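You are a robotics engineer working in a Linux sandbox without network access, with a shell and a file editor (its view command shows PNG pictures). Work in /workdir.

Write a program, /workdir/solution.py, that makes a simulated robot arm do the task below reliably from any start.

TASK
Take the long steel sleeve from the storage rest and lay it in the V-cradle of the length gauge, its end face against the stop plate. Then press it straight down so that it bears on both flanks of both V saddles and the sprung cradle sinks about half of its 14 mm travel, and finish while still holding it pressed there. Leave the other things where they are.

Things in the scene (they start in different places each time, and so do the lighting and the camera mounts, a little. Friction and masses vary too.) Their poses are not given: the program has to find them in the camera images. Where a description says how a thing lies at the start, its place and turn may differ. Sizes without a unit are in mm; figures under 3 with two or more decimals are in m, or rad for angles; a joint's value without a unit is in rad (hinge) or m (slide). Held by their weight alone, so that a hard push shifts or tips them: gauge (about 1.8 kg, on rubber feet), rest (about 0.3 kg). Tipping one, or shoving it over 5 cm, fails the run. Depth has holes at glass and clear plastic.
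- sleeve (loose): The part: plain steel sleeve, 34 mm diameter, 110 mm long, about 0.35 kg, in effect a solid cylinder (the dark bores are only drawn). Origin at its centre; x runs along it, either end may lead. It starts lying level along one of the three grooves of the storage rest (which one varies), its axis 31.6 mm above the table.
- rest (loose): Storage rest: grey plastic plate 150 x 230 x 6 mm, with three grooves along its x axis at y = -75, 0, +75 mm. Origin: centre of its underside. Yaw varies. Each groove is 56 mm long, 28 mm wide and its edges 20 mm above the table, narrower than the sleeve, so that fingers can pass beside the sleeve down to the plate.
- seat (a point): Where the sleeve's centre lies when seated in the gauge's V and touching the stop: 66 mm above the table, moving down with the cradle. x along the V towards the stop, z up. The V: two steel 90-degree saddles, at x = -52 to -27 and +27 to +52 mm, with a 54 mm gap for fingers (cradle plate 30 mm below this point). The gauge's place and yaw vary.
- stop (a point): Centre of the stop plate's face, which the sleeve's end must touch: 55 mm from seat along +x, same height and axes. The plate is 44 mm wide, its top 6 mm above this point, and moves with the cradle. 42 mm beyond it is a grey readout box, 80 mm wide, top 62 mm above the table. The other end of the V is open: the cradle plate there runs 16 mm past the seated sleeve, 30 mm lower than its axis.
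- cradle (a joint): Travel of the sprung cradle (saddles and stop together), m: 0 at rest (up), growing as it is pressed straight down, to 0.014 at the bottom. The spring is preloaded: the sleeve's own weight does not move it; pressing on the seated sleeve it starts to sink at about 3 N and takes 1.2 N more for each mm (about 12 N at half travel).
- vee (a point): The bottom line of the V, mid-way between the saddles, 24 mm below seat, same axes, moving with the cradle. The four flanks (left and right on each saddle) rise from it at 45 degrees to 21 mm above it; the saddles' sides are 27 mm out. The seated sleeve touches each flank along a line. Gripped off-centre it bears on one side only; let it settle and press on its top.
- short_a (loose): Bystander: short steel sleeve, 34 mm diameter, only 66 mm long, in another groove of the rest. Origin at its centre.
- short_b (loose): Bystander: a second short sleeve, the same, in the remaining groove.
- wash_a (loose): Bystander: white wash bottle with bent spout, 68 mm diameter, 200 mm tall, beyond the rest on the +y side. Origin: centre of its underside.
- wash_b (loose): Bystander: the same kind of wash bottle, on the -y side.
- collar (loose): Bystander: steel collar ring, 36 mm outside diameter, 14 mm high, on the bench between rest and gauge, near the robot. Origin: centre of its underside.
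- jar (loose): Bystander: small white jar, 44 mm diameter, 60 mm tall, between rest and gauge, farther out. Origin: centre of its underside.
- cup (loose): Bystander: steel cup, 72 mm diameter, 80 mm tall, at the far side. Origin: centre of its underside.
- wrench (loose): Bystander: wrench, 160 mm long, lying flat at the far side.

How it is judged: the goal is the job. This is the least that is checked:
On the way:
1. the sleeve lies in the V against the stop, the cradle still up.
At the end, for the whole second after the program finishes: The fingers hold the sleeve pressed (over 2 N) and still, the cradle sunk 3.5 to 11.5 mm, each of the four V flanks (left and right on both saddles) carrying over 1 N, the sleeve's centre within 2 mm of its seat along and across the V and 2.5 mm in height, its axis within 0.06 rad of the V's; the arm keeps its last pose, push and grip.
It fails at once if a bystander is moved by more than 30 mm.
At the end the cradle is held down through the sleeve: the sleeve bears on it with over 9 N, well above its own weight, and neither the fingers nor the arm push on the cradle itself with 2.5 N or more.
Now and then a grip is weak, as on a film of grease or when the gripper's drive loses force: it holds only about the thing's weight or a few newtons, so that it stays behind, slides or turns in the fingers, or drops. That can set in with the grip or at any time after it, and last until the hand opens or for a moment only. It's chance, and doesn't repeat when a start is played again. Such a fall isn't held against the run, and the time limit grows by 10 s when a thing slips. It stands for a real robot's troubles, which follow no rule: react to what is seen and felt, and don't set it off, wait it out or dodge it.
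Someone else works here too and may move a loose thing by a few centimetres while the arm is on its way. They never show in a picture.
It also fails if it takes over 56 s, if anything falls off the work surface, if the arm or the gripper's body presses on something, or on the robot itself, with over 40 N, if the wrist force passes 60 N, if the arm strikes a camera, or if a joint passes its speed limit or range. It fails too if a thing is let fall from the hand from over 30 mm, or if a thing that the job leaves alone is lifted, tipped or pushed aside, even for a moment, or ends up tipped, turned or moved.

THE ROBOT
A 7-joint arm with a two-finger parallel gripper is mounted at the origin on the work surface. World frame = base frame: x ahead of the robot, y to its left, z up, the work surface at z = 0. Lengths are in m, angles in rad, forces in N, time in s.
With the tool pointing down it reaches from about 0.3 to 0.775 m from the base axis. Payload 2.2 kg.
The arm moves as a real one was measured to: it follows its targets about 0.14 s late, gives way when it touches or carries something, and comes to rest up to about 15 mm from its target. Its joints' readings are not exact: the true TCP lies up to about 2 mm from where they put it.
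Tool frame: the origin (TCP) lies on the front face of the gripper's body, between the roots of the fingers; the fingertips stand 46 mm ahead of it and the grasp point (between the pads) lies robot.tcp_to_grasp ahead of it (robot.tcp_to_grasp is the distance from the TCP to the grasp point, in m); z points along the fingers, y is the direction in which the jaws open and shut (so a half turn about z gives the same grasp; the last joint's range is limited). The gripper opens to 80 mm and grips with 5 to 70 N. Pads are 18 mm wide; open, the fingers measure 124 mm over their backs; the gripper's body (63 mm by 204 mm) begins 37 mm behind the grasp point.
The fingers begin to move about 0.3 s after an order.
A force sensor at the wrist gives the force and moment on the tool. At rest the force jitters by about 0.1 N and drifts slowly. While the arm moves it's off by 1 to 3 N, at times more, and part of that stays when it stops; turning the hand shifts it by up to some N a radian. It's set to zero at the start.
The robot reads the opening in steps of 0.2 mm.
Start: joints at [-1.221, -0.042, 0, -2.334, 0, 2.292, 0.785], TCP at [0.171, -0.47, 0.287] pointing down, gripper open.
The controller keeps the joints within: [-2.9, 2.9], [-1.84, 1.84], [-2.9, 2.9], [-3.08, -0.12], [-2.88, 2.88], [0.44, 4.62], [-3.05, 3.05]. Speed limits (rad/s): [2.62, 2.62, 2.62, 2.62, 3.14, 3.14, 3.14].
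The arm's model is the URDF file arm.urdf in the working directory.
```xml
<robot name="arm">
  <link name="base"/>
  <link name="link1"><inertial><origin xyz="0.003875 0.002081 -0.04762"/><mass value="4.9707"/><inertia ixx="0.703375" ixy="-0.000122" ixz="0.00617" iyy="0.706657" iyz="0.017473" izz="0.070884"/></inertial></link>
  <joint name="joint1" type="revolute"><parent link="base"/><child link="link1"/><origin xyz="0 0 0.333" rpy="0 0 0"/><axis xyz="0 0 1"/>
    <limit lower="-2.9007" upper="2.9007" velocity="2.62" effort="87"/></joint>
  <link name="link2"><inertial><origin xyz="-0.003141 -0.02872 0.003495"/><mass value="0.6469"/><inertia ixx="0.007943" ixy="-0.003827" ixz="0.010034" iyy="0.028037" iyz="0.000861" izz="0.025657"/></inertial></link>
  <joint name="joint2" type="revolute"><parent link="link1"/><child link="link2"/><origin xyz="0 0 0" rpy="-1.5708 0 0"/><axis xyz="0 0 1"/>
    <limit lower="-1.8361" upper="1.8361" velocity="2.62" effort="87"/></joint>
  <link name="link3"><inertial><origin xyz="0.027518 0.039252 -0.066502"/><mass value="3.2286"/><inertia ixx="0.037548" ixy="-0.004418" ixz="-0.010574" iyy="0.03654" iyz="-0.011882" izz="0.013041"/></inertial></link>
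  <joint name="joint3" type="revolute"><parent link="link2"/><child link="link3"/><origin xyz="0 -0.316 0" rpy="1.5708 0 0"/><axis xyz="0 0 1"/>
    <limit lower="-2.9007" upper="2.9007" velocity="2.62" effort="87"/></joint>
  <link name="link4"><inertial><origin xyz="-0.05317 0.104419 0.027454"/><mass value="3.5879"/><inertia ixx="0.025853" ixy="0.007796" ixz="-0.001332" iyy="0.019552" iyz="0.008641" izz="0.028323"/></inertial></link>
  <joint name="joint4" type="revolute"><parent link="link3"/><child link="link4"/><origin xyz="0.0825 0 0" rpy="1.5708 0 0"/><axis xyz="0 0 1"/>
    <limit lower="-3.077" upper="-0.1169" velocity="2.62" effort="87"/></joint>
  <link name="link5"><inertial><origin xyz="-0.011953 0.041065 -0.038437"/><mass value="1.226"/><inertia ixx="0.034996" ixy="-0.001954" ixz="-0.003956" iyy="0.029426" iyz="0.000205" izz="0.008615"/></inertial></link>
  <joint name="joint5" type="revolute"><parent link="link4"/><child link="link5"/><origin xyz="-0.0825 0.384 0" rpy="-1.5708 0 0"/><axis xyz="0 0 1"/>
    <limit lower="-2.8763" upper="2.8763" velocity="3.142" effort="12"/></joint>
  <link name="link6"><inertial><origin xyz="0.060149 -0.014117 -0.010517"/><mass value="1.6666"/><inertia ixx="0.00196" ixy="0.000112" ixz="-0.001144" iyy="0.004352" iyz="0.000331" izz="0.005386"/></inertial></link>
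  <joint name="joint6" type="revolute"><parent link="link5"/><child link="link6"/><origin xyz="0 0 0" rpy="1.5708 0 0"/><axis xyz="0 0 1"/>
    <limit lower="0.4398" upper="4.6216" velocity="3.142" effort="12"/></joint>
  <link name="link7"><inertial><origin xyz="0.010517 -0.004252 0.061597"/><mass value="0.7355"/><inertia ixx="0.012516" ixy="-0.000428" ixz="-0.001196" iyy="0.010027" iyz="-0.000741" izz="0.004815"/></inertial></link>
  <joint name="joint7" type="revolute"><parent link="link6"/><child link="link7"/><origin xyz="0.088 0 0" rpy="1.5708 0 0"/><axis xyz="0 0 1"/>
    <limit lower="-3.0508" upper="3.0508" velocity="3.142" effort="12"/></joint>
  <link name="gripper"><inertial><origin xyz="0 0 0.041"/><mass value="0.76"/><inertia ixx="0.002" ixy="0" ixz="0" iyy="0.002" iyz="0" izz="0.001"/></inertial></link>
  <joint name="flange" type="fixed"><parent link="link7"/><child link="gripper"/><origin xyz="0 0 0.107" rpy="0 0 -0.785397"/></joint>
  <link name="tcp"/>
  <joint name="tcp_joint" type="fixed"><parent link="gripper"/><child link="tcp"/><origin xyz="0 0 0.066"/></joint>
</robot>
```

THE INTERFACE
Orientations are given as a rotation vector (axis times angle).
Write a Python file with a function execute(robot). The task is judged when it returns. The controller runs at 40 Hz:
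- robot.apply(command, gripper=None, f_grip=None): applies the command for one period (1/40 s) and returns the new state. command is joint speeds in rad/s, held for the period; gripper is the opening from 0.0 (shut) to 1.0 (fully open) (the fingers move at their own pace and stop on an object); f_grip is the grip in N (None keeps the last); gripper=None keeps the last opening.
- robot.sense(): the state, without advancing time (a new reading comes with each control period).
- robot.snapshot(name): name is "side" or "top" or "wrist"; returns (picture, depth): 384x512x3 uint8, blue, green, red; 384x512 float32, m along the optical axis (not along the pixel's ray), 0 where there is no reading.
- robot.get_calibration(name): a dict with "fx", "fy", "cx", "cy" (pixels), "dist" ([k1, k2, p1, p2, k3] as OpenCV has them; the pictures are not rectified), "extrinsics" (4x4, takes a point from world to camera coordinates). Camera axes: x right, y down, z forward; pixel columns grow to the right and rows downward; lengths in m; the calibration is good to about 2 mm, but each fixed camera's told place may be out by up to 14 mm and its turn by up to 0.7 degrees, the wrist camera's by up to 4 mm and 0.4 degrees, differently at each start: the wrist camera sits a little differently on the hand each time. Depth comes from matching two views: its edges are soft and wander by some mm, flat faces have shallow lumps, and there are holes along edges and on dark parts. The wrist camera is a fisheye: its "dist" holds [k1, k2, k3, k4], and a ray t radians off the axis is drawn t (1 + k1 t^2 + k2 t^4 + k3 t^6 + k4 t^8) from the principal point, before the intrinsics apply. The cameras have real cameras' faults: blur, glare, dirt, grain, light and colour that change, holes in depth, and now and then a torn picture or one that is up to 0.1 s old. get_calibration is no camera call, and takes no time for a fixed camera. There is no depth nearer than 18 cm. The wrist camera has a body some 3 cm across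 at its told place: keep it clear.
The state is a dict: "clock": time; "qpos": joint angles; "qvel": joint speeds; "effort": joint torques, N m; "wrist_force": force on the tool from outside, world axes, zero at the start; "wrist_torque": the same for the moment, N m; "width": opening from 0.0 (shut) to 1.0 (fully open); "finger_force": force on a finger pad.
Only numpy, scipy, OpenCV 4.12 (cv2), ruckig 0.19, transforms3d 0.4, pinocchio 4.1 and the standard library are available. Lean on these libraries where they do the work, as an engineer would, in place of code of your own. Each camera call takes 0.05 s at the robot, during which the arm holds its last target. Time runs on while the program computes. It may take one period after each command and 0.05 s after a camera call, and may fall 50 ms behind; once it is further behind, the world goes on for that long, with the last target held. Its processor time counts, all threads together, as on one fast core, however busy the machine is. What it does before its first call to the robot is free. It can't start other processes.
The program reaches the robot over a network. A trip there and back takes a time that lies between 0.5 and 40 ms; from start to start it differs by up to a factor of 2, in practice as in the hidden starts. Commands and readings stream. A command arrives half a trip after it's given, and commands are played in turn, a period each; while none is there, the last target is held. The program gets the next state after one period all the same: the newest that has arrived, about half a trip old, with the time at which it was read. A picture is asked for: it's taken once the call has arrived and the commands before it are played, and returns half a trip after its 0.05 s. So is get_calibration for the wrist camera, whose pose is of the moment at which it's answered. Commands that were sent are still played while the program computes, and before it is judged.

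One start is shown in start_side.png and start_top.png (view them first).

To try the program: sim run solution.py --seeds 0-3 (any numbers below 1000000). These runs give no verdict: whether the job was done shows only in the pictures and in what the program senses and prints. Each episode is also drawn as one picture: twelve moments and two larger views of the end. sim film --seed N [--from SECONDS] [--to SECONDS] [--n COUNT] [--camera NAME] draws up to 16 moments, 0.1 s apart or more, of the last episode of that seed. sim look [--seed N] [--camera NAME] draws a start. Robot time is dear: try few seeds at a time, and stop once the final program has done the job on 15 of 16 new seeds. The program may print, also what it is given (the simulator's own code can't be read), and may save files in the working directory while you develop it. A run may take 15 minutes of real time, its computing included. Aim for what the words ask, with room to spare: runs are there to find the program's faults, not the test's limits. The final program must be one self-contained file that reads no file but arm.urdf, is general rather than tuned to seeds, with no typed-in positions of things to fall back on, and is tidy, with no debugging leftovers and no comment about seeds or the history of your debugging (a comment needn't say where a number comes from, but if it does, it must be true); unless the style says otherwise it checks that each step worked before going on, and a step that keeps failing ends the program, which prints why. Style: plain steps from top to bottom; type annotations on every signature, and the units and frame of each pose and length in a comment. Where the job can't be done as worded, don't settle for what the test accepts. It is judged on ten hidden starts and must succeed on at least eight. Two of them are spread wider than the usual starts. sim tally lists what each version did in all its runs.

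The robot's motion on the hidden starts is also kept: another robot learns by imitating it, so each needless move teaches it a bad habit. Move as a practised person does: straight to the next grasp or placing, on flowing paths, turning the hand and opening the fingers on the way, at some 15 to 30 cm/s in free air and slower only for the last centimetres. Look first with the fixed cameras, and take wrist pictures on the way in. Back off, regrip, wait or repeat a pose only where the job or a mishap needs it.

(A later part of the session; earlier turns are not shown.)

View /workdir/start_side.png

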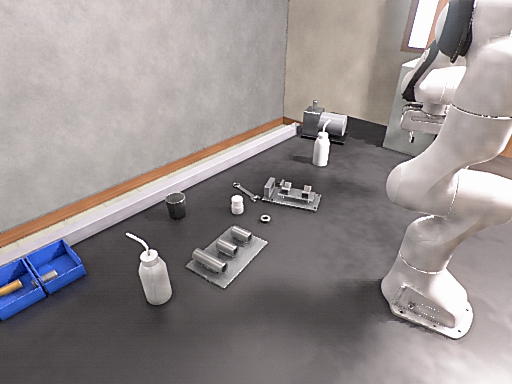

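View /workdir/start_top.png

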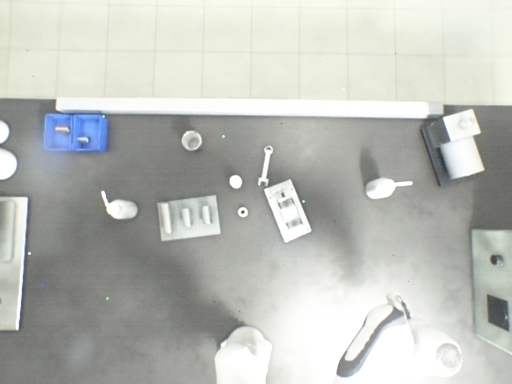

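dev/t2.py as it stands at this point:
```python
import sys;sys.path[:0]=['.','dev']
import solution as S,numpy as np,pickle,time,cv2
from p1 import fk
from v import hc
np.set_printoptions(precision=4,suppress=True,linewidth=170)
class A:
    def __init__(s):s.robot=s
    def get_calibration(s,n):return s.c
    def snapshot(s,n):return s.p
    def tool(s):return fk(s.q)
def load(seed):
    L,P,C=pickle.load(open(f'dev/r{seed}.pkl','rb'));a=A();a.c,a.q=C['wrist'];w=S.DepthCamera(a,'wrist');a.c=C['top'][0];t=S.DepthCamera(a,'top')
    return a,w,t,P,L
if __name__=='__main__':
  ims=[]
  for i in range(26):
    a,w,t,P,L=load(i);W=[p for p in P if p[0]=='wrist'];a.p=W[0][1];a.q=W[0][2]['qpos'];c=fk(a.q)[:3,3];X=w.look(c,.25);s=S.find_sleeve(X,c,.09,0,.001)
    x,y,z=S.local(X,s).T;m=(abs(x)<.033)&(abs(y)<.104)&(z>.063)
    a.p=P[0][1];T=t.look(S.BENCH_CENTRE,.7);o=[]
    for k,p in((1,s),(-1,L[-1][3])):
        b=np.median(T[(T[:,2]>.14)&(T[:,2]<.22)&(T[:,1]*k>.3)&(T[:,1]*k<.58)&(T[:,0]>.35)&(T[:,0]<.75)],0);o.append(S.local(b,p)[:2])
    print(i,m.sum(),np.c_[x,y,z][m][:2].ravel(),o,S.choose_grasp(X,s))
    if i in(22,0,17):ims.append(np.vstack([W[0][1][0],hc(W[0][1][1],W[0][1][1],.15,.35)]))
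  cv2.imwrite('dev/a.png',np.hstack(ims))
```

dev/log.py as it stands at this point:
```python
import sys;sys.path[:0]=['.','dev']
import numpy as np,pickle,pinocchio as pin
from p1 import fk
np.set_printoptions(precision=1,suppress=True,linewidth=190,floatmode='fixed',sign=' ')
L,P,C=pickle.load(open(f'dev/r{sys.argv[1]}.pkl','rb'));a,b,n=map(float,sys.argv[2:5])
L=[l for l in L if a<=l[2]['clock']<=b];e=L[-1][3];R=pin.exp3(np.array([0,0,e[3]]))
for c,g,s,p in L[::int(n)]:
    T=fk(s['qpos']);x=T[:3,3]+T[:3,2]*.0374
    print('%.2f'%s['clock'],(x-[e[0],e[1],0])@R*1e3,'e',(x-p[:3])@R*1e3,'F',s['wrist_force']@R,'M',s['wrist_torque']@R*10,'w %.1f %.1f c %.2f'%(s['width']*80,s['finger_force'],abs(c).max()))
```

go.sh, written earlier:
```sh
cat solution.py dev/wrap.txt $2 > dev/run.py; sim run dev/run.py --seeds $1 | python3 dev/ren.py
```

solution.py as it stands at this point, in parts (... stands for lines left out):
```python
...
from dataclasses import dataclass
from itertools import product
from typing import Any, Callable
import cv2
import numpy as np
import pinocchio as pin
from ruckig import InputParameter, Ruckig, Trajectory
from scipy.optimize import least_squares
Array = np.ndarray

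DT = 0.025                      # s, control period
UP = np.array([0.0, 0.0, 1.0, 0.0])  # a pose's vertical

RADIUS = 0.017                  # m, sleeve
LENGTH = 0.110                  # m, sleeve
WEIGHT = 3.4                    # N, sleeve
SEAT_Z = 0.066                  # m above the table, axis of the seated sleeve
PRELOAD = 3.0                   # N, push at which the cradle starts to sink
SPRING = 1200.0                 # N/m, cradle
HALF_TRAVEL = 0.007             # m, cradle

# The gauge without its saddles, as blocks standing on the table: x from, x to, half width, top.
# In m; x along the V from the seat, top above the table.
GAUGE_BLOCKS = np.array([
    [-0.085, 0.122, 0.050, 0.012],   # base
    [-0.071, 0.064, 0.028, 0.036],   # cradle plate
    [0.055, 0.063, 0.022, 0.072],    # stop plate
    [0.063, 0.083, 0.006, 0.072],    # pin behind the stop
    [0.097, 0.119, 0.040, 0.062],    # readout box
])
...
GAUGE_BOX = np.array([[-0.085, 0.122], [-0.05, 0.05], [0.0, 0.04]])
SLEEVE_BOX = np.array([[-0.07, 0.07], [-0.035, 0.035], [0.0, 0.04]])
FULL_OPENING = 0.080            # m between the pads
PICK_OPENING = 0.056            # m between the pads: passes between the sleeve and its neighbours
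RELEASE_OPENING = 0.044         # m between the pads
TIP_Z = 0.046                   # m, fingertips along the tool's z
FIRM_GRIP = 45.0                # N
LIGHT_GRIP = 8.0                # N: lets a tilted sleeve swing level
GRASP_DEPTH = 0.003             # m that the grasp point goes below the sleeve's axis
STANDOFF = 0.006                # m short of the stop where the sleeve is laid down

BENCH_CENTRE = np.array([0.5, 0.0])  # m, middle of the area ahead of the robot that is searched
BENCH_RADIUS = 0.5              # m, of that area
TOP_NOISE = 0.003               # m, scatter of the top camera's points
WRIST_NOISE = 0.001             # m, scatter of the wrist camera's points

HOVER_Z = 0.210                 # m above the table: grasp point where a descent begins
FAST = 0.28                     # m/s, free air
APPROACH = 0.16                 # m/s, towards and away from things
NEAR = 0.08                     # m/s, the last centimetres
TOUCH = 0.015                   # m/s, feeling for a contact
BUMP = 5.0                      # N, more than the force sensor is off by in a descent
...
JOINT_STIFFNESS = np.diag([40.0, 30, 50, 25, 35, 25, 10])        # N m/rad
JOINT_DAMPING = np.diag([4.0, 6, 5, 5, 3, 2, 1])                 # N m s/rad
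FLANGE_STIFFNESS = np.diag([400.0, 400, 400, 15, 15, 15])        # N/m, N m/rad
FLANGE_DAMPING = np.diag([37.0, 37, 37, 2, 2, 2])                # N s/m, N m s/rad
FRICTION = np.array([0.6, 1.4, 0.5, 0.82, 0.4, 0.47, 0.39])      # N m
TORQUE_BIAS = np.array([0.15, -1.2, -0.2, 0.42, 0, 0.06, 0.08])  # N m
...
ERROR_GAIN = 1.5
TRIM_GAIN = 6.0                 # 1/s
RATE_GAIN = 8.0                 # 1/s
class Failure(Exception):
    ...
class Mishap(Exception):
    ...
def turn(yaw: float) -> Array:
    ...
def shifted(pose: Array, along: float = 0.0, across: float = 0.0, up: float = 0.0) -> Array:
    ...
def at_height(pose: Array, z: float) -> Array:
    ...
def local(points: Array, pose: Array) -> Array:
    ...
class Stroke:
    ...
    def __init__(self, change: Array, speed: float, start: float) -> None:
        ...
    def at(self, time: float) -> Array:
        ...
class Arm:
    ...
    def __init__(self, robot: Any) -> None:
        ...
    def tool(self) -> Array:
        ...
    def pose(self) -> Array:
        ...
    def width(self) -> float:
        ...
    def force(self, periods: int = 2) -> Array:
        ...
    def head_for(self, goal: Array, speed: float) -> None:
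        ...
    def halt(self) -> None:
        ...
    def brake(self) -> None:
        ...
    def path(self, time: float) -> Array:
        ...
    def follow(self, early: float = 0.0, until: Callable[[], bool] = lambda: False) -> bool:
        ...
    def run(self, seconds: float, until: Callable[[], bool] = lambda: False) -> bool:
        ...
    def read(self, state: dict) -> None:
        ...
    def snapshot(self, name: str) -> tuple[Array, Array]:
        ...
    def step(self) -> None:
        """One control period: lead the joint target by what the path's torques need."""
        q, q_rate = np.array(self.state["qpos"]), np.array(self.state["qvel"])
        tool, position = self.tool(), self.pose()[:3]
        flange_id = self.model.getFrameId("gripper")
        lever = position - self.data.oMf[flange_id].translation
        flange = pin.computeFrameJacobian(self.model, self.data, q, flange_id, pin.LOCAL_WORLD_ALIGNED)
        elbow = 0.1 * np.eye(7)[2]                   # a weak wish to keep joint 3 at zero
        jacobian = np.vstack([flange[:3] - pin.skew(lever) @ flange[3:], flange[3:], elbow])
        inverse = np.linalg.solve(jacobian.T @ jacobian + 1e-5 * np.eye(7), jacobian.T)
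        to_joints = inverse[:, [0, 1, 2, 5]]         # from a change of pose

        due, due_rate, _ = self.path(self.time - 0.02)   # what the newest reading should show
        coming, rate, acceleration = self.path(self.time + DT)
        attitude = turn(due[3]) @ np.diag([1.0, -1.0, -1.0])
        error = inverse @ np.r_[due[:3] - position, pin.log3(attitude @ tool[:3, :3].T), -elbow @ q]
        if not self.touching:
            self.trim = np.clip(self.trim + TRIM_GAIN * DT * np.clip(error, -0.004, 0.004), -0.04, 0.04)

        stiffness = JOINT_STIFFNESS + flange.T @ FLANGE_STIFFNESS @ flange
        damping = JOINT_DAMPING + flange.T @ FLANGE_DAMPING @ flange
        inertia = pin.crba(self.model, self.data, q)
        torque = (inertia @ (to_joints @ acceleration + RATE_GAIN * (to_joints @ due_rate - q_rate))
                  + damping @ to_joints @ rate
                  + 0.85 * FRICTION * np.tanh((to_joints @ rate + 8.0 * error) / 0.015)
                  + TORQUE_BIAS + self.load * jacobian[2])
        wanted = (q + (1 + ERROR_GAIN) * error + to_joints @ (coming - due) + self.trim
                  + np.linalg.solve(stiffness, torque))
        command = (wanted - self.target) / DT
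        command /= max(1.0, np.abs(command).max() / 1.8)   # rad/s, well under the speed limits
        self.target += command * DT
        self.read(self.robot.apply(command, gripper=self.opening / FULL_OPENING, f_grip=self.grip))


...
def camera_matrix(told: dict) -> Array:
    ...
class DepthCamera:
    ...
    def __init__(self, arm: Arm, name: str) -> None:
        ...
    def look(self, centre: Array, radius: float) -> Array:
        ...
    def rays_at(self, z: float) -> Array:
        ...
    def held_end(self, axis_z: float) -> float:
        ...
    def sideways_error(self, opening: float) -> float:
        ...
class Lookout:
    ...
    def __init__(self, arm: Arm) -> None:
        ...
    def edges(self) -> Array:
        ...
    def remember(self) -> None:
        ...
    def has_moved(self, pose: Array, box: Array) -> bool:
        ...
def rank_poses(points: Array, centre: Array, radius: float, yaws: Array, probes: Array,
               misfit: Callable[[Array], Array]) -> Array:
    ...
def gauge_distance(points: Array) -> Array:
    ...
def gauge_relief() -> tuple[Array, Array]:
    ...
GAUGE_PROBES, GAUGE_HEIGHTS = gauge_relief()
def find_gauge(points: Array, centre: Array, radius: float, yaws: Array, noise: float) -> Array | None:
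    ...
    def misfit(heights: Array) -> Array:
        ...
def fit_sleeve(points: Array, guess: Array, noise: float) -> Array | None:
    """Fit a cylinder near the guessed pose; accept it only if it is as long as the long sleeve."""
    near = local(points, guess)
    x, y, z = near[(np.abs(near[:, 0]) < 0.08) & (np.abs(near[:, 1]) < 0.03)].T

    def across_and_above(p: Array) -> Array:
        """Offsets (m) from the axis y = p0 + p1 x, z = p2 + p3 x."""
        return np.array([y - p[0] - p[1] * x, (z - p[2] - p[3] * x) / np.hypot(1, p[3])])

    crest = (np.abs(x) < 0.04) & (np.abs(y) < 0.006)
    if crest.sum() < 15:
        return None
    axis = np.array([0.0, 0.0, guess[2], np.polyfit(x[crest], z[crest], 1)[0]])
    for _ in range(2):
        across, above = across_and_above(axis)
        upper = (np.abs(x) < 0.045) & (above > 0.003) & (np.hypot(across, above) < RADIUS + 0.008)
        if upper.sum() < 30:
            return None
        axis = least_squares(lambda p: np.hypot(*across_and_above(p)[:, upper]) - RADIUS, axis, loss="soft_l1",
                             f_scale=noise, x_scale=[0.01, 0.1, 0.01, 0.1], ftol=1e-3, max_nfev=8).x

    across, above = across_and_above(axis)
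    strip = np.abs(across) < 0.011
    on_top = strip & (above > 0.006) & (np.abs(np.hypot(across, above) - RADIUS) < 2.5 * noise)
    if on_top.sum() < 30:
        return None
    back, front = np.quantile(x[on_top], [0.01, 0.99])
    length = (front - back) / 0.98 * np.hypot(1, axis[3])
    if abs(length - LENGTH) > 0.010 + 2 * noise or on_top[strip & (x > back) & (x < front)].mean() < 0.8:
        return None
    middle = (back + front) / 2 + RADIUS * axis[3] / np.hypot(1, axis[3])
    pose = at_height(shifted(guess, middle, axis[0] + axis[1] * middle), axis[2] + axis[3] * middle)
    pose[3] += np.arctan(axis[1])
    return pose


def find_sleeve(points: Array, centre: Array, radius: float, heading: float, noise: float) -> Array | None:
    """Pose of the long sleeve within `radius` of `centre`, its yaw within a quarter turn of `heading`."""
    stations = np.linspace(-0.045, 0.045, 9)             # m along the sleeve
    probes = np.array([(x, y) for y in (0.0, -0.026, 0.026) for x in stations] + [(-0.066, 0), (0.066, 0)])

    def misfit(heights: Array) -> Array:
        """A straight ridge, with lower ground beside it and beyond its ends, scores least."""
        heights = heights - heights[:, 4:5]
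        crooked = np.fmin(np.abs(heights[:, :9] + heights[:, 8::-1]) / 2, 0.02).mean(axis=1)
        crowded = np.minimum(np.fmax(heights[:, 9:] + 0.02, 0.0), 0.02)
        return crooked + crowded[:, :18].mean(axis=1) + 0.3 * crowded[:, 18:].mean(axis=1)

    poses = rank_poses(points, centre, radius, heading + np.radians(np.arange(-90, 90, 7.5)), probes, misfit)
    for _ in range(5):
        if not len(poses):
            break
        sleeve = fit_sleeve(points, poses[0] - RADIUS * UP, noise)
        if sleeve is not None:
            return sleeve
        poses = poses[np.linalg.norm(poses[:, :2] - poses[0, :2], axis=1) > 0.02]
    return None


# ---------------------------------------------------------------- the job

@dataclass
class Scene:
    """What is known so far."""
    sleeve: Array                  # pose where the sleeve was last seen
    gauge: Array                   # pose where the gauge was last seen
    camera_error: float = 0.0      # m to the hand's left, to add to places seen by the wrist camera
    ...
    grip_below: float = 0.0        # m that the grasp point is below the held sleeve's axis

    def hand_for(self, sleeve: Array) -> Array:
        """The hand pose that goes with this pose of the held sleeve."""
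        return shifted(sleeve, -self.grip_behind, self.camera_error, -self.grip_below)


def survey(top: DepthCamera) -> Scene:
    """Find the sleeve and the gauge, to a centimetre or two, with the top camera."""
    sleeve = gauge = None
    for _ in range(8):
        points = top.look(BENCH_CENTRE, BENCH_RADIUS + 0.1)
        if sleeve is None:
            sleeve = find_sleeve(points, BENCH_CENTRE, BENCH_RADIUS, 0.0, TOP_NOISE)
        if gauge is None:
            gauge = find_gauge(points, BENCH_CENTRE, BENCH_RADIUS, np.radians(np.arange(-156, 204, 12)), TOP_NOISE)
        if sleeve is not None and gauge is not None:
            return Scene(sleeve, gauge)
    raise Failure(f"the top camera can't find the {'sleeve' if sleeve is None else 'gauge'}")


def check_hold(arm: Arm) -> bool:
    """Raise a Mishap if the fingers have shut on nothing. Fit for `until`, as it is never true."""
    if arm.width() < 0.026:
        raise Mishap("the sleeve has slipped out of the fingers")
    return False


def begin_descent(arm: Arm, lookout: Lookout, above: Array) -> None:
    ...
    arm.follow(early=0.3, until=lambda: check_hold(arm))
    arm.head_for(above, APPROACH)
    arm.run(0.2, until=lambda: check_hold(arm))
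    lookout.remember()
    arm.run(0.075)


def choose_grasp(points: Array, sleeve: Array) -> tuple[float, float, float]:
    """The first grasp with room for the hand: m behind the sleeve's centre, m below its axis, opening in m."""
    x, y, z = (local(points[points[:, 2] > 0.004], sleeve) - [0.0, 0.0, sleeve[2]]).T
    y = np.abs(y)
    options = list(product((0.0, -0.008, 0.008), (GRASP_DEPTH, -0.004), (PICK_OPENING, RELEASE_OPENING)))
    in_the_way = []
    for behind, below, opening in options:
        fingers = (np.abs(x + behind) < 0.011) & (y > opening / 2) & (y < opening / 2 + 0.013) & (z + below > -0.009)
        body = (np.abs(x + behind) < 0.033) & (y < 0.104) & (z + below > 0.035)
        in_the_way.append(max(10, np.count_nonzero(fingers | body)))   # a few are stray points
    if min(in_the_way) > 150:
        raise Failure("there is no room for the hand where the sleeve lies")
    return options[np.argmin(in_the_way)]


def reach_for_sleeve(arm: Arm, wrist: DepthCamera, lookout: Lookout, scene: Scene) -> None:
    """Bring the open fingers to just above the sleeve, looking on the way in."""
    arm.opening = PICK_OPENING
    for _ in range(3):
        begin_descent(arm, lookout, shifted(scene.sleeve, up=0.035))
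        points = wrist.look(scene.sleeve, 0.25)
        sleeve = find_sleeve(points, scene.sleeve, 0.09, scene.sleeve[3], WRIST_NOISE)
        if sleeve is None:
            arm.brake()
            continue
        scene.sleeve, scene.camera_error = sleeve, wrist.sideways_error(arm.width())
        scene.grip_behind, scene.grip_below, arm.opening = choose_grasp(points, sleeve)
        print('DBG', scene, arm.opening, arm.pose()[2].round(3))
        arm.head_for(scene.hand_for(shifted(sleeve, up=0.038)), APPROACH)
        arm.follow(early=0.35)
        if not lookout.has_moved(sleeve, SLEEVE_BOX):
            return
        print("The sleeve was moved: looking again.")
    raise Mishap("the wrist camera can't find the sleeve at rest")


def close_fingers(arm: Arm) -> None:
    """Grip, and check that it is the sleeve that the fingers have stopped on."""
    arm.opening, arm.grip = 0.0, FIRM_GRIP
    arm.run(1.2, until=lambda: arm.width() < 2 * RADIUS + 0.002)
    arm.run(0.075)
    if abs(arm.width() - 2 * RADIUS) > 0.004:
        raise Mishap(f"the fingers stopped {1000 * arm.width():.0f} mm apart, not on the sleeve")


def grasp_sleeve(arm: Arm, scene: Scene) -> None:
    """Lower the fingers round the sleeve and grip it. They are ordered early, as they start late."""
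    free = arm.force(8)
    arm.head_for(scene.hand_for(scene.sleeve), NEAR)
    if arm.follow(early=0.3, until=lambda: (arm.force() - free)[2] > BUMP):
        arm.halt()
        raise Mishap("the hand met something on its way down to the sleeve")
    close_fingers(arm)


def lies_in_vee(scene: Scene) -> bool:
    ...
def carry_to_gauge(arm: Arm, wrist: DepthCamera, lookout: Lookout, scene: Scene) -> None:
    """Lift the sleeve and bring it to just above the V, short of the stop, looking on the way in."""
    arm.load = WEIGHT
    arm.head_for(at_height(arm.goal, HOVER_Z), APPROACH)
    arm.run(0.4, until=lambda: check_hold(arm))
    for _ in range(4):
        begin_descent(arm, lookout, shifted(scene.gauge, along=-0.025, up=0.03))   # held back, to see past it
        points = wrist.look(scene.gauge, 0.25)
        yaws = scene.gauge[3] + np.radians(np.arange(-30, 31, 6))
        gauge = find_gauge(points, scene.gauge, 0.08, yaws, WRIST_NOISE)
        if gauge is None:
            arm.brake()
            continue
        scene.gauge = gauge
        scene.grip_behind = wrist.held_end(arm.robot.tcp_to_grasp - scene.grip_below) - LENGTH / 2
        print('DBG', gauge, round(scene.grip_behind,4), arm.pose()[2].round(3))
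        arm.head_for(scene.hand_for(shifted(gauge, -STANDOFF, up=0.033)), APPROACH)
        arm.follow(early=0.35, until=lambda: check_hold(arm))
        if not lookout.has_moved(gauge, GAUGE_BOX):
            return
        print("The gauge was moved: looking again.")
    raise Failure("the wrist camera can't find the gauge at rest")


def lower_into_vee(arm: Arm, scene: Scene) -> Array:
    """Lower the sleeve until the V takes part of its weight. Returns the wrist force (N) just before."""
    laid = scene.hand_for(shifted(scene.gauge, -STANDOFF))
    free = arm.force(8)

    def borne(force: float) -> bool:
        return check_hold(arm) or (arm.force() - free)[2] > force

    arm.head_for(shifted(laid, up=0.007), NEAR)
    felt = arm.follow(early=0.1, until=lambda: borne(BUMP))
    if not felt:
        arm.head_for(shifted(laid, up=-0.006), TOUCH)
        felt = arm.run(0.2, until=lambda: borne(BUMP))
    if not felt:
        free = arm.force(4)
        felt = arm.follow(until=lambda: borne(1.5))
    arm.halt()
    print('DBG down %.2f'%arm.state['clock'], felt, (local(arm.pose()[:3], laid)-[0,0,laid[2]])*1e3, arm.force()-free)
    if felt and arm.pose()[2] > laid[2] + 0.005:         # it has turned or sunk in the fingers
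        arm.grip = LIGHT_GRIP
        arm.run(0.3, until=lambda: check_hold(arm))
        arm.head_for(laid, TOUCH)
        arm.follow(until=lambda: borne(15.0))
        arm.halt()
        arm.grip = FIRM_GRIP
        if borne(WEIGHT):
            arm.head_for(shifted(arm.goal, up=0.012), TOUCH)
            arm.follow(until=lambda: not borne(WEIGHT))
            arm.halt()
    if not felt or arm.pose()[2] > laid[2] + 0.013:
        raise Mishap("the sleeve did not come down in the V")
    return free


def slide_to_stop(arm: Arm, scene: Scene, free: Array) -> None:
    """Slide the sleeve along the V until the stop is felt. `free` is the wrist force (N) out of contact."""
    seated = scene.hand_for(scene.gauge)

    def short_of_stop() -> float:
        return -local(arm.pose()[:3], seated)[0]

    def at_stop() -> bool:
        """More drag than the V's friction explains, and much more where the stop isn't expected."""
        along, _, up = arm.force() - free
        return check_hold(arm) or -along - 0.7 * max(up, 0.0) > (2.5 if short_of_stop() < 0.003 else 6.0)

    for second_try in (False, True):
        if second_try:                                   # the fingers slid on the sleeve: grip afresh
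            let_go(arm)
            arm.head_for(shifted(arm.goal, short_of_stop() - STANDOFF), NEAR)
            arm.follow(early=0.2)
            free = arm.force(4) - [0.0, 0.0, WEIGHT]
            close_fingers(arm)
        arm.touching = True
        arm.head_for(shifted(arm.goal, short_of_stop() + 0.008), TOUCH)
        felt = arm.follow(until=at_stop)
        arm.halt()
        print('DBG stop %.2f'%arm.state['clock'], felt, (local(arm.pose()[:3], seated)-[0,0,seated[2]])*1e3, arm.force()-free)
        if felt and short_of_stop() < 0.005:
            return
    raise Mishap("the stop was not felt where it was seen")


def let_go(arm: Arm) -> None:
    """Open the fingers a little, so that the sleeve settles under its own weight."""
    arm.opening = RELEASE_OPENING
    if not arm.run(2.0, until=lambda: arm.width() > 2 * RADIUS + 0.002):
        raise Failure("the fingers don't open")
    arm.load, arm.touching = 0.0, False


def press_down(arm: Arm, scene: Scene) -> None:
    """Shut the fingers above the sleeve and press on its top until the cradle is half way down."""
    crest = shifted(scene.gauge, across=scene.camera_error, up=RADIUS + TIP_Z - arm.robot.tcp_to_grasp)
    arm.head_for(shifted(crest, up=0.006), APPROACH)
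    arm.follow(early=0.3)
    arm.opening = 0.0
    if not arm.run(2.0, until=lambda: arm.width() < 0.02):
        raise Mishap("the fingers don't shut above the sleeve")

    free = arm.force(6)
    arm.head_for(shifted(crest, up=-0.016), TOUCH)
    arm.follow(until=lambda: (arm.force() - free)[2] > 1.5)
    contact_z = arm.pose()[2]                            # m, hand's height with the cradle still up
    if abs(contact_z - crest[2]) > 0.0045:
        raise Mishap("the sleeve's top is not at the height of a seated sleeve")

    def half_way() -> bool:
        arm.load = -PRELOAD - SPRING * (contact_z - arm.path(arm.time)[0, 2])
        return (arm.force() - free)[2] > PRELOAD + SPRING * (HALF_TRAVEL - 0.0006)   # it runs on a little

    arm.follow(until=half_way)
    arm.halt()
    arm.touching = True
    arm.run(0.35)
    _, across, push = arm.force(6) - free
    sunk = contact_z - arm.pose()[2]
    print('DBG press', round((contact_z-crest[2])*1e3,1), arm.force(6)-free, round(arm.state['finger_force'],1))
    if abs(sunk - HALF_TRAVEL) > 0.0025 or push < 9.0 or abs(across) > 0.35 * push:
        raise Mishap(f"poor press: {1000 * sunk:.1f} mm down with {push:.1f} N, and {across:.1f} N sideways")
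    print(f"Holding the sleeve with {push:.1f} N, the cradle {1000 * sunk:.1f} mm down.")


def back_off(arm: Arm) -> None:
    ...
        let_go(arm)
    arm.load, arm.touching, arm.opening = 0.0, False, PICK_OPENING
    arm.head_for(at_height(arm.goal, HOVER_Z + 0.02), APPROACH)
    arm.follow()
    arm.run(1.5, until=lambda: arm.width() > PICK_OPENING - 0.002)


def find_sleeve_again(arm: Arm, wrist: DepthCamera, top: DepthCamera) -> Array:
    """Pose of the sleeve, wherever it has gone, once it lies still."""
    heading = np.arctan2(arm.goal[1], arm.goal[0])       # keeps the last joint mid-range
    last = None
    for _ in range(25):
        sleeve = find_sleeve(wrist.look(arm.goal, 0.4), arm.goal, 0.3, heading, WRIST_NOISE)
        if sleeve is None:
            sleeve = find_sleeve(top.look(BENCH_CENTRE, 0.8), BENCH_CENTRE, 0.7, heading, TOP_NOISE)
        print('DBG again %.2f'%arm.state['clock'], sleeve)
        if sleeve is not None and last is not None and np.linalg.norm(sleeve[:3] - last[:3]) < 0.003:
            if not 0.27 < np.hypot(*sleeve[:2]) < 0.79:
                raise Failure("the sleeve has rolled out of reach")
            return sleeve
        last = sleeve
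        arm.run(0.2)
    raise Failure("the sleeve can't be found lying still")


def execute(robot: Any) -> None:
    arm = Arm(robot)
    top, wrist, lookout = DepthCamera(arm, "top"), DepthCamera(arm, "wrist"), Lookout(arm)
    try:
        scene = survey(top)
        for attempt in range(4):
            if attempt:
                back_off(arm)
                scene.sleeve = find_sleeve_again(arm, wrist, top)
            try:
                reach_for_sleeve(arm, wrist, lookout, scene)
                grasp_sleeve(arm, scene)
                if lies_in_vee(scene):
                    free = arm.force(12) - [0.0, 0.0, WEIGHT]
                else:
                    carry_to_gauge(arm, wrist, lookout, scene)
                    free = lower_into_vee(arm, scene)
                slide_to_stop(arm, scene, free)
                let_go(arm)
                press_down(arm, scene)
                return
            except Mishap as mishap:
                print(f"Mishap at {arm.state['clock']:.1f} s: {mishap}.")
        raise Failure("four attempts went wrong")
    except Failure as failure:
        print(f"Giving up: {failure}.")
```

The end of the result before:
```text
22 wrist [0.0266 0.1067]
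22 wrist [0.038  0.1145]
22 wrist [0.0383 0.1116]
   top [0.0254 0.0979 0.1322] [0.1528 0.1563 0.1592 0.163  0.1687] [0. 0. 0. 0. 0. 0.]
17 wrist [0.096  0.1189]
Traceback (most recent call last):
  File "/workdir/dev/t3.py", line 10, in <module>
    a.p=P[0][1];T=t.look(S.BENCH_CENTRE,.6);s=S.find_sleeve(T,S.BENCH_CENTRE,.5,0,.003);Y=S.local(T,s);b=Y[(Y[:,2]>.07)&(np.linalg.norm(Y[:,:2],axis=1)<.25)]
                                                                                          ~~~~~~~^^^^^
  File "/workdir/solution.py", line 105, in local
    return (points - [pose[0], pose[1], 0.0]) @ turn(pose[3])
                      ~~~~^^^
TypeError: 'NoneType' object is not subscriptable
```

```bash
cd /workdir; cat > dev/t4.py <<'E'
from t2 import *
for i in range(26):
    a,w,t,P,L=load(i);n=[p[0] for p in P].index('side');a.p=P[n-1][1];T=t.look(S.BENCH_CENTRE,.6)
    for k in range(n):
        a.p=P[k][1];T=t.look(S.BENCH_CENTRE,.6);info=[]
        def tr(f,e,x):
            if e=='return' and f.f_code.co_name=='fit_sleeve':l=f.f_locals;info.append((l['guess'][:2].round(2),round(float(l.get('length',0)),3),x is not None))
            if e=='return' and f.f_code.co_name=='find_gauge':l=f.f_locals;info.append((int(l['matched'].sum()),round(float(l['matched'].mean()),2)))
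        sys.setprofile(tr);s=S.find_sleeve(T,S.BENCH_CENTRE,.5,0,.003);S.find_gauge(T,S.BENCH_CENTRE,.5,np.radians(np.arange(-156,204,12)),.003);sys.setprofile(None)
        if s is not None:
            b=S.local(T[T[:,2]>.075],s);d=np.hypot(np.maximum(abs(b[:,0])-.0315,0),np.maximum(abs(b[:,1])-.102,0));info.append(np.sort(d)[:9:4])
        print(i,k,info)
E
python3 dev/t4.py
```

```text
0 0 [(array([0.48, 0.32]), 0.098, True), (695, 0.99), array([0.0616, 0.0639, 0.0645])]
1 0 [(array([0.5 , 0.07]), 0.101, True), (636, 0.99), array([0.3297, 0.3301, 0.3312])]
2 0 [(array([0.57, 0.21]), 0.098, True), (583, 0.99), array([0.1591, 0.1602, 0.1609])]
3 0 [(array([0.4 , 0.17]), 0.1, True), (646, 0.99), array([0.2222, 0.2231, 0.2236])]
4 0 [(array([0.43, 0.3 ]), 0.102, True), (646, 0.98), array([0.0843, 0.0862, 0.0868])]
5 0 [(array([0.66, 0.2 ]), 0.099, True), (672, 0.97), array([0.1497, 0.1506, 0.1517])]
6 0 [(array([0.64, 0.25]), 0.106, True), (649, 0.98), array([0.115 , 0.1163, 0.1173])]
7 0 [(array([0.54, 0.06]), 0.109, True), (697, 0.98), array([0.2392, 0.2404, 0.2411])]
8 0 [(array([0.54, 0.12]), 0.105, True), (671, 0.96), array([0.1832, 0.1843, 0.1849])]
9 0 [(array([0.46, 0.39]), 0.103, True), (643, 0.95), array([0.1281, 0.1296, 0.1302])]
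10 0 [(array([0.49, 0.16]), 0.103, True), (611, 0.97), array([0.1806, 0.1841, 0.1861])]
11 0 [(array([0.55, 0.21]), 0.095, True), (679, 0.99), array([0.114 , 0.115 , 0.1164])]
12 0 [(array([0.44, 0.04]), 0.102, True), (634, 0.98), array([0.2733, 0.2744, 0.2747])]
13 0 [(array([0.41, 0.27]), 0.105, True), (614, 0.99), array([0.1421, 0.1438, 0.1445])]
14 0 [(array([0.41, 0.11]), 0.106, True), (633, 0.99), array([0.2287, 0.2299, 0.2306])]
15 0 [(array([0.55, 0.06]), 0.101, True), (617, 0.98), array([0.3022, 0.303 , 0.3042])]
16 0 [(array([0.82, 0.21]), 0.122, False), (array([0.54, 0.18]), 0.096, True), (615, 0.98), array([0.1504, 0.1516, 0.1522])]
17 0 [(array([0.48, 0.36]), 0.092, False), (array([0.45, 0.37]), 0.122, False), (array([0.81, 0.16]), 0.119, False), (array([0.66, 0.  ]), 0.116, False), (array([0.52, 0.29]), 0.123, False), (738, 0.98)]
17 1 [(array([0.49, 0.36]), 0.103, True), (700, 0.97), array([0.0396, 0.0409, 0.0417])]
18 0 [(array([0.55, 0.1 ]), 0.095, True), (614, 0.97), array([0.2722, 0.2734, 0.2743])]
19 0 [(array([0.56, 0.3 ]), 0.11, True), (664, 0.99), array([0.0624, 0.0643, 0.065 ])]
20 0 [(array([0.45, 0.13]), 0.108, True), (629, 0.98), array([0.2489, 0.2505, 0.2515])]
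21 0 [(array([0.58, 0.3 ]), 0.102, True), (734, 0.98), array([0.0186, 0.0208, 0.0214])]
22 0 [(array([0.53, 0.35]), 0.104, True), (681, 0.98), array([0., 0., 0.])]
23 0 [(array([0.52, 0.29]), 0.098, True), (623, 0.98), array([0.0793, 0.0803, 0.0809])]
24 0 [(array([0.44, 0.13]), 0.108, True), (673, 0.98), array([0.2384, 0.24  , 0.2409])]
25 0 [(array([0.52, 0.2 ]), 0.1, True), (712, 0.99), array([0.1667, 0.1672, 0.1682])]
```

```bash
cd /workdir; python3 - <<'E'
s=open('solution.py').read()
def r(a,b):
    global s
    assert s.count(a)==1,a
    s=s.replace(a,b)
def rep(a,b,new):
    global s
    i=s.index(a);j=s.index(b,i);s=s[:i]+new+s[j:]
r('''    length = (front - back) / 0.98 * np.hypot(1, axis[3])
''','''    length = (front - back) / 0.98 * np.hypot(1, axis[3]) + 2 * noise   # blur rounds off the ends
''')
r('''where the sleeve is laid down
''','''where the sleeve is laid down
END_GRIP = 0.050                # m behind the sleeve's centre, when something tall stands beside it
END_STANDOFF = 0.015            # m short of the stop for that grip: the fingers then clear the rear saddle
''')
r("SEAT_Z = 0.066 ","REST_Z = 0.0316                 # m above the table, axis of the stored sleeve\nSEAT_Z = 0.066 ")
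r('''        command = (wanted - self.target) / DT
''','''        wanted = np.clip(wanted, self.model.lowerPositionLimit + 0.02, self.model.upperPositionLimit - 0.02)
        command = (wanted - self.target) / DT
''')
r('''    gauge: Array                   # pose where the gauge was last seen
''','''    by_end: bool                   # it must be taken by the end that is behind in that pose
    gauge: Array                   # pose where the gauge was last seen
''')
rep('\n\ndef survey','def check_hold','''
    def hand_to_lay(self) -> Array:
        """The hand pose that lays the held sleeve in the V, a little short of the stop."""
        return self.hand_for(shifted(self.gauge, -END_STANDOFF if self.by_end else -STANDOFF))


def choose_end(points: Array, sleeve: Array) -> tuple[Array, bool]:
    """The sleeve's pose, and whether something tall leaves no room for the gripper's body over its middle.

    If so, the pose is turned to have the free end behind."""
    x, y, _ = local(points[points[:, 2] > sleeve[2] + 0.044], sleeve).T
    in_the_way = np.hypot(np.maximum(np.abs(x) - 0.0315, 0), np.maximum(np.abs(y) - 0.102, 0)) < 0.01
    if in_the_way.sum() < 5:
        return sleeve, False
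    yaw = sleeve[3] + (np.pi if x[in_the_way].mean() < 0 else 0.0)
    middle = np.arctan2(sleeve[1], sleeve[0]) + np.pi / 4   # hand's yaw with the last joint at zero
    twist = (yaw - middle + np.pi) % (2 * np.pi) - np.pi
    if abs(twist) > 3.0:
        raise Failure("the hand can't turn far enough to take the sleeve by its free end")
    return np.append(sleeve[:3], middle + twist), True


def survey(top: DepthCamera) -> Scene:
    """Find the sleeve and the gauge, to a centimetre or two, with the top camera."""
    for _ in range(8):
        points = top.look(BENCH_CENTRE, BENCH_RADIUS + 0.1)
        sleeve = find_sleeve(points, BENCH_CENTRE, BENCH_RADIUS, 0.0, TOP_NOISE)
        if sleeve is None or abs(sleeve[2] - REST_Z) > 0.01:
            continue
        gauge = find_gauge(points, BENCH_CENTRE, BENCH_RADIUS, np.radians(np.arange(-156, 204, 12)), TOP_NOISE)
        if gauge is not None:
            return Scene(*choose_end(points, sleeve), gauge)
    raise Failure("the top camera can't find both the sleeve and the gauge")


''')
r('def choose_grasp(points: Array, sleeve: Array)','def choose_grasp(points: Array, sleeve: Array, by_end: bool)')
r('    options = list(product((0.0, -0.008, 0.008), (','    places = (END_GRIP,) if by_end else (0.0, -0.008, 0.008)\n    options = list(product(places, (')
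r('choose_grasp(points, sleeve)\n','choose_grasp(points, sleeve, scene.by_end)\n')
r('min(in_the_way) > 150','min(in_the_way) > 60')
r('shifted(scene.sleeve, up=0.035)','shifted(scene.sleeve, -END_GRIP if scene.by_end else 0.0, up=0.035)')
rep('def close_fingers','def grasp_sleeve','''def let_go(arm: Arm) -> None:
    """Open the fingers a little, so that the sleeve settles under its own weight."""
    arm.opening = RELEASE_OPENING
    if not arm.run(2.0, until=lambda: arm.width() > 2 * RADIUS + 0.003):
        raise Failure("the fingers don't open")
    arm.load, arm.touching = 0.0, False


def close_fingers(arm: Arm) -> None:
    """Grip, and check that the fingers have stopped on the sleeve and squeeze it."""
    for _ in range(3):
        arm.opening, arm.grip = 0.0, FIRM_GRIP
        arm.run(1.2, until=lambda: arm.width() < 2 * RADIUS + 0.002)
        arm.run(0.05)
        firm = arm.run(0.25, until=lambda: arm.state["finger_force"] > FIRM_GRIP / 2)
        if abs(arm.width() - 2 * RADIUS) > 0.004:
            raise Mishap(f"the fingers stopped {1000 * arm.width():.0f} mm apart, not on the sleeve")
        if firm:
            return
        print("The grip is weak: gripping again.")
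        let_go(arm)
    raise Mishap("the grip stays weak")


''')
rep('def let_go(arm: Arm) -> None:\n    """Open the fingers a little, so that the sleeve settles under its own weight."""\n    arm.opening = RELEASE_OPENING\n    if not arm.run(2.0, until=lambda: arm.width() > 2 * RADIUS + 0.002)','def press_down','')
rep('    arm.run(0.4, until=lambda: check_hold(arm))','        points = wrist.look(scene.gauge','''    arm.run(1.0 if scene.by_end else 0.4, until=lambda: check_hold(arm))   # straight up until clear
    # Where the camera sees the gauge past the held sleeve: m along and across the V from the seat.
    viewpoint = (-0.04, 0.095) if scene.by_end else (-0.025, 0.0)
    for _ in range(4):
        begin_descent(arm, lookout, shifted(scene.gauge, *viewpoint, up=0.03))
''')
r('        scene.grip_behind = wrist.held_end','        if not scene.by_end:\n            scene.grip_behind = wrist.held_end')
r('''scene.hand_for(shifted(gauge, -STANDOFF, up=0.033)), APPROACH)
        arm.follow(early=0.35,''','''shifted(scene.hand_to_lay(), up=0.033), APPROACH)
        arm.follow(early=0.2 if scene.by_end else 0.35,''')
r('laid = scene.hand_for(shifted(scene.gauge, -STANDOFF))','laid = scene.hand_to_lay()')
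rep('def slide_to_stop','def press_down','''def regrip_in_vee(arm: Arm, scene: Scene) -> Array:
    """Let go of the sleeve in the V and grip it between the saddles.

    Returns the wrist force (N) that there would be with the sleeve hanging free in the hand."""
    sleeve_x = min(local(arm.pose()[:3], scene.gauge)[0] + scene.grip_behind, 0.0)   # m along the V
    fingers_x = -0.01                                    # m along the V: leaves room to slide on
    scene.grip_behind, scene.grip_below = sleeve_x - fingers_x, GRASP_DEPTH
    grasp = scene.hand_for(shifted(scene.gauge, sleeve_x))
    let_go(arm)
    if scene.by_end:                                     # hop over the rear saddle
        arm.head_for(at_height(arm.goal, grasp[2] + 0.02), APPROACH)
        arm.follow(early=0.25)
        arm.head_for(shifted(grasp, up=0.02), APPROACH)
        arm.follow(early=0.25)
        scene.by_end = False
    arm.head_for(grasp, NEAR)
    arm.follow(early=0.3)
    close_fingers(arm)
    return arm.force(10) - [0.0, 0.0, WEIGHT]


def slide_to_stop(arm: Arm, scene: Scene, free: Array) -> None:
    """Slide the sleeve along the V until the stop is felt. `free` is the wrist force (N) out of contact."""
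    def short_of_stop() -> float:
        return -local(arm.pose()[:3], scene.hand_for(scene.gauge))[0]

    def at_stop() -> bool:
        """More drag than the V's friction explains, and much more where the stop isn't expected."""
        along, _, up = arm.force() - free
        return check_hold(arm) or -along - 0.7 * np.clip(up, 0.0, 5.0) > (2.5 if short_of_stop() < 0.003 else 4.5)

    for second_try in (False, True):
        if second_try:
            print("The fingers slid on the sleeve: gripping again.")
            free = regrip_in_vee(arm, scene)
        arm.touching = True
        arm.head_for(shifted(arm.goal, short_of_stop() + (0.018 if second_try else 0.008)), TOUCH)
        felt = arm.follow(until=at_stop)
        arm.halt()
        print('DBG stop %.2f'%arm.state['clock'], felt, (local(arm.pose()[:3], scene.hand_for(scene.gauge))-[0,0,.063])*1e3, arm.force()-free)
        if felt and short_of_stop() < 0.004:
            return
    raise Mishap("the stop was not felt where it was seen")


''')
r('''                if lies_in_vee(scene):
                    free = arm.force(12) - [0.0, 0.0, WEIGHT]
''','''                if lies_in_vee(scene):
                    free = arm.force(10) - [0.0, 0.0, WEIGHT]
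''')
r('''                slide_to_stop(arm, scene, free)
''','''                if scene.by_end:
                    free = regrip_in_vee(arm, scene)
                slide_to_stop(arm, scene, free)
''')
r('scene.sleeve = find_sleeve_again','scene.sleeve, scene.by_end = find_sleeve_again')
rep('def find_sleeve_again',"        print('DBG again",'''def find_sleeve_again(arm: Arm, wrist: DepthCamera, top: DepthCamera) -> tuple[Array, bool]:
    """Pose of the sleeve, wherever it has gone, once it lies still; and whether to take it by its end."""
    heading = np.arctan2(arm.goal[1], arm.goal[0])       # keeps the last joint well within its range
    last = None
    for _ in range(25):
        points = wrist.look(arm.goal, 0.45)
        sleeve = find_sleeve(points, arm.goal, 0.3, heading, WRIST_NOISE)
        if sleeve is None:
            points = top.look(BENCH_CENTRE, 0.8)
            sleeve = find_sleeve(points, BENCH_CENTRE, 0.7, heading, TOP_NOISE)
''')
r('''out of reach")
            return sleeve''','''out of reach")
            return choose_end(points, sleeve)''')
open('solution.py','w').write(s)
E
cat > dev/h_flip.txt <<'E'
def choose_end(points,sleeve): return sleeve+[0,0,0,np.pi],True
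E
sh dev/go.sh 22;  sh dev/go.sh 19 dev/h_flip.txt; sh dev/go.sh 25 dev/h_d.txt; python3 dev/log.py 22 4 7.2 4
```

```text
seed 22: ran (18.67 s, 0.28 s of it while the program computed)
  peaks (forces smoothed over 0.04 s; joint_speed as a share of its limit): {'wrist_N': 11.09, 'joint_speed': 0.33}
  printed:
    DBG Scene(sleeve=array([0.5311, 0.3539, 0.0319, 0.2309]), by_end=True, gauge=array([ 0.5405, -0.2404,  0.066 ,  0.1755]), camera_error=-0.0006291161256528587, grip_behind=0.05, grip_below=0.003) 0.056 0.183
    DBG match 4.59 0.68 0.68 [0 0] 0.088
    DBG [ 0.5484 -0.2347  0.066   0.1724] 0.05 0.184
    DBG match 9.79 0.85 0.85 [0 0] 0.096
    DBG down 10.72 True [-0.0818 -0.0428  2.0031] [-0.4453  0.9287  2.6844]
    DBG stop 13.87 True [ 1.0209  1.3631 -0.1589] [-6.1129  1.9695  5.8048]
    DBG press 1.4 [-0.7383  0.735  11.117 ] 5.5
    Holding the sleeve with 11.1 N, the cradle 7.5 mm down.
seed 22 drawn, picture: /workdir/pics/film_46_22.png
1 run
seed 19: ran (20.02 s, 0.38 s of it while the program computed)
  peaks (forces smoothed over 0.04 s; joint_speed as a share of its limit): {'wrist_N': 12.06, 'joint_speed': 0.39}
  printed:
    DBG Scene(sleeve=array([0.5609, 0.2909, 0.0315, 3.1761]), by_end=True, gauge=array([ 0.5898, -0.1749,  0.066 , -0.4656]), camera_error=-0.0021509200190706207, grip_behind=0.05, grip_below=0.003) 0.056 0.184
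    DBG match 4.82 0.96 0.96 [0 0] 0.088
    DBG [ 0.5825 -0.1807  0.066  -0.496 ] 0.05 0.184
    DBG match 10.92 0.71 0.71 [0 0] 0.096
    DBG down 11.97 True [0.282  0.6467 0.4457] [-0.0217  0.9045  1.5361]
    DBG stop 15.22 True [ 2.1698  0.9664 -0.174 ] [-6.3929  1.1354  5.8085]
    DBG press 1.3 [-1.6539 -0.5434 11.5008] 6.0
    Holding the sleeve with 11.5 N, the cradle 7.0 mm down.
seed 19 drawn, picture: /workdir/pics/film_47_19.png
1 run
seed 25: ran (16.64 s, 0.47 s of it while the program computed)
  peaks (forces smoothed over 0.04 s; joint_speed as a share of its limit): {'wrist_N': 11.46, 'joint_speed': 0.29}
  printed:
    DBG Scene(sleeve=array([0.5338, 0.2012, 0.0318, 0.2002]), by_end=False, gauge=array([ 0.5438, -0.1827,  0.066 , -0.1834]), camera_error=-0.0025566174720279104, grip_behind=0.0, grip_below=0.003) 0.056 0.183
    DBG match 4.41 0.84 0.84 [0 0] 0.089
    DBG [ 0.5469 -0.1823  0.066  -0.1468] -0.0006 0.184
    DBG match 8.18 0.91 0.91 [0 0] 0.118
    DBG down 9.18 True [-0.0612 -0.0049  0.3378] [-0.3406  0.9354  1.5301]
    inject 9.1833 [ 0.5411 -0.184   0.0633 -0.1466]
    DBG stop 10.23 False [ 9.5259 -0.1908  3.1328] [0.2924 0.1306 4.1575]
    The fingers slid on the sleeve: gripping again.
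    DBG stop 11.81 True [2.9699 0.1639 0.1579] [-6.2103  1.3476  6.139 ]
    DBG press 1.0 [-1.7017  0.2667 11.3691] 5.7
    Holding the sleeve with 11.4 N, the cradle 7.3 mm down.
seed 25 drawn, picture: /workdir/pics/film_48_25.png
1 run
4.02 [  11.7   68.1  179.0] e [ 0.6  0.2  2.4] F [ 2.7 -0.3  0.7] M [ 0.4 -0.0 -0.6] w 56.1 0.0 c 0.75
4.12 [  11.4   68.1  161.8] e [-0.0 -0.3  1.0] F [ 1.2 -2.4  0.1] M [-0.3  0.5 -0.4] w 56.1 0.0 c 0.97
4.22 [  12.8   70.0  145.5] e [-0.4 -0.7 -0.7] F [ 0.9 -1.6 -0.2] M [-0.1  0.3 -0.6] w 56.1 0.0 c 0.41
4.32 [  15.2   73.4  130.9] e [-0.3 -0.2 -0.7] F [ 1.5 -0.7 -0.2] M [ 0.3 -0.1 -0.7] w 56.1 0.0 c 0.36
4.42 [  16.8   75.5  116.2] e [ 0.2  0.4 -0.1] F [ 1.2  0.3 -1.1] M [ 0.6 -0.3 -0.7] w 56.1 0.0 c 0.54
4.52 [  16.7   75.5  100.4] e [ 0.0  0.3 -0.1] F [ 2.2  1.2  0.5] M [ 0.3  0.1 -0.7] w 56.1 0.0 c 0.50
4.67 [ 16.2  75.2  78.0] e [-0.5  0.1  0.2] F [ 2.2 -0.0 -0.1] M [ 0.2  0.3 -0.6] w 56.1 0.0 c 0.22
4.77 [ 16.9  75.5  66.2] e [ 0.3  0.4  0.1] F [ 1.0  0.1  0.0] M [ 0.1 -0.1 -0.7] w 56.1 0.0 c 0.12
4.87 [ 17.0  75.6  56.2] e [ 0.3  0.4 -0.5] F [ 2.5  0.2  1.1] M [ 0.2 -0.1 -0.6] w 56.1 0.0 c 0.27
4.97 [ 16.8  75.5  48.1] e [ 0.1  0.3 -0.5] F [ 2.3  0.2 -0.4] M [ 0.0  0.2 -0.8] w 56.1 0.0 c 0.20
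5.07 [ 16.7  75.4  40.5] e [ 0.0  0.3 -0.1] F [ 1.9 -1.2 -0.0] M [-0.1  0.0 -0.6] w 56.1 0.0 c 0.19
5.17 [ 16.7  75.5  33.2] e [ 0.1  0.3  0.2] F [ 0.9 -0.6 -1.2] M [ 0.2  0.2 -0.6] w 56.1 0.0 c 0.16
5.27 [ 16.9  75.5  28.9] e [ 0.2  0.4 -0.3] F [ 2.2 -0.6 -0.9] M [ 0.3 -0.2 -0.7] w 56.1 0.0 c 0.33
5.37 [ 16.8  75.5  28.6] e [ 0.1  0.3 -0.3] F [ 1.8 -1.0  0.2] M [ 0.2  0.1 -0.7] w 53.8 0.0 c 0.01
5.47 [ 16.8  75.5  28.6] e [ 0.1  0.3 -0.3] F [ 1.8 -0.7  0.1] M [ 0.4  0.2 -0.5] w 45.3 0.0 c 0.01
5.57 [ 16.8  75.5  28.6] e [ 0.1  0.3 -0.3] F [ 1.6 -0.6  0.5] M [ 0.3  0.1 -0.7] w 35.4 0.0 c 0.01
5.67 [ 16.8  75.5  28.6] e [ 0.1  0.4 -0.3] F [ 2.2  0.9  0.5] M [ 3.2 -1.2 -0.4] w 32.8 45.0 c 0.75
5.77 [ 17.4  75.5  30.1] e [ 0.7  0.4  0.2] F [ 1.4 -0.7 -3.1] M [ 0.3  1.4 -0.4] w 32.8 45.0 c 0.46
5.87 [ 17.3  75.5  34.9] e [ 0.6  0.3 -1.1] F [ 1.8 -1.6 -4.4] M [-0.1  2.6 -0.7] w 32.8 45.0 c 0.43
5.97 [ 16.9  75.3  46.2] e [ 0.2  0.1 -2.8] F [ 0.9 -0.7 -5.4] M [-0.1  2.4 -0.6] w 32.8 45.0 c 0.27
6.07 [ 16.5  75.1  62.7] e [-0.2 -0.0 -2.2] F [ 0.9  0.5 -4.2] M [-0.0  2.1 -0.6] w 32.8 45.0 c 0.27
6.17 [ 16.2  75.0  80.2] e [-0.5 -0.2 -0.7] F [ 2.5 -0.6 -4.1] M [ 0.2  2.1 -0.7] w 32.8 45.0 c 0.30
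6.27 [ 16.2  75.0  96.8] e [-0.5 -0.2 -0.1] F [ 1.7 -0.7 -2.7] M [ 0.1  2.3 -0.8] w 32.8 45.0 c 0.35
6.37 [  16.3   75.0  112.7] e [-0.4 -0.1 -0.2] F [ 0.8 -0.7 -4.9] M [-0.3  2.3 -0.6] w 32.8 45.0 c 0.35
6.47 [  16.3   75.1  128.4] e [-0.3 -0.1 -0.5] F [ 0.6  0.7 -4.1] M [ 0.3  2.1 -0.6] w 32.8 45.0 c 0.40
6.57 [  16.0   74.9  144.2] e [-0.7 -0.2 -0.6] F [ 1.2 -0.3 -4.0] M [ 0.1  2.3 -0.6] w 32.8 45.0 c 0.36
6.67 [  15.8   74.9  160.5] e [-0.9 -0.3 -0.4] F [ 1.0 -2.1 -2.8] M [ 0.0  2.4 -0.6] w 32.8 45.0 c 0.33
6.77 [  15.9   74.3  176.8] e [-0.6  0.1 -0.0] F [ 0.8  0.2 -4.3] M [ 1.3  2.2 -0.4] w 32.8 45.0 c 0.84
6.87 [  15.1   69.0  192.5] e [ 0.0  0.8 -0.1] F [ 1.0 -0.0 -4.2] M [ 2.1  1.7 -0.4] w 32.8 45.0 c 0.48
6.97 [  12.9   55.8  204.6] e [ 0.8  1.2  0.1] F [ 3.8 -0.2 -2.7] M [ 2.0  1.4 -0.4] w 32.8 45.0 c 0.91
7.07 [   7.9   34.3  209.7] e [ 0.5  1.0  0.3] F [ 2.0 -0.5 -5.7] M [ 1.5  1.8 -0.4] w 32.8 45.0 c 0.52
7.17 [   1.3    7.4  210.2] e [-0.2  0.5  0.2] F [ 1.3 -0.6 -3.3] M [ 0.3  2.3 -0.6] w 32.8 45.0 c 0.45
```

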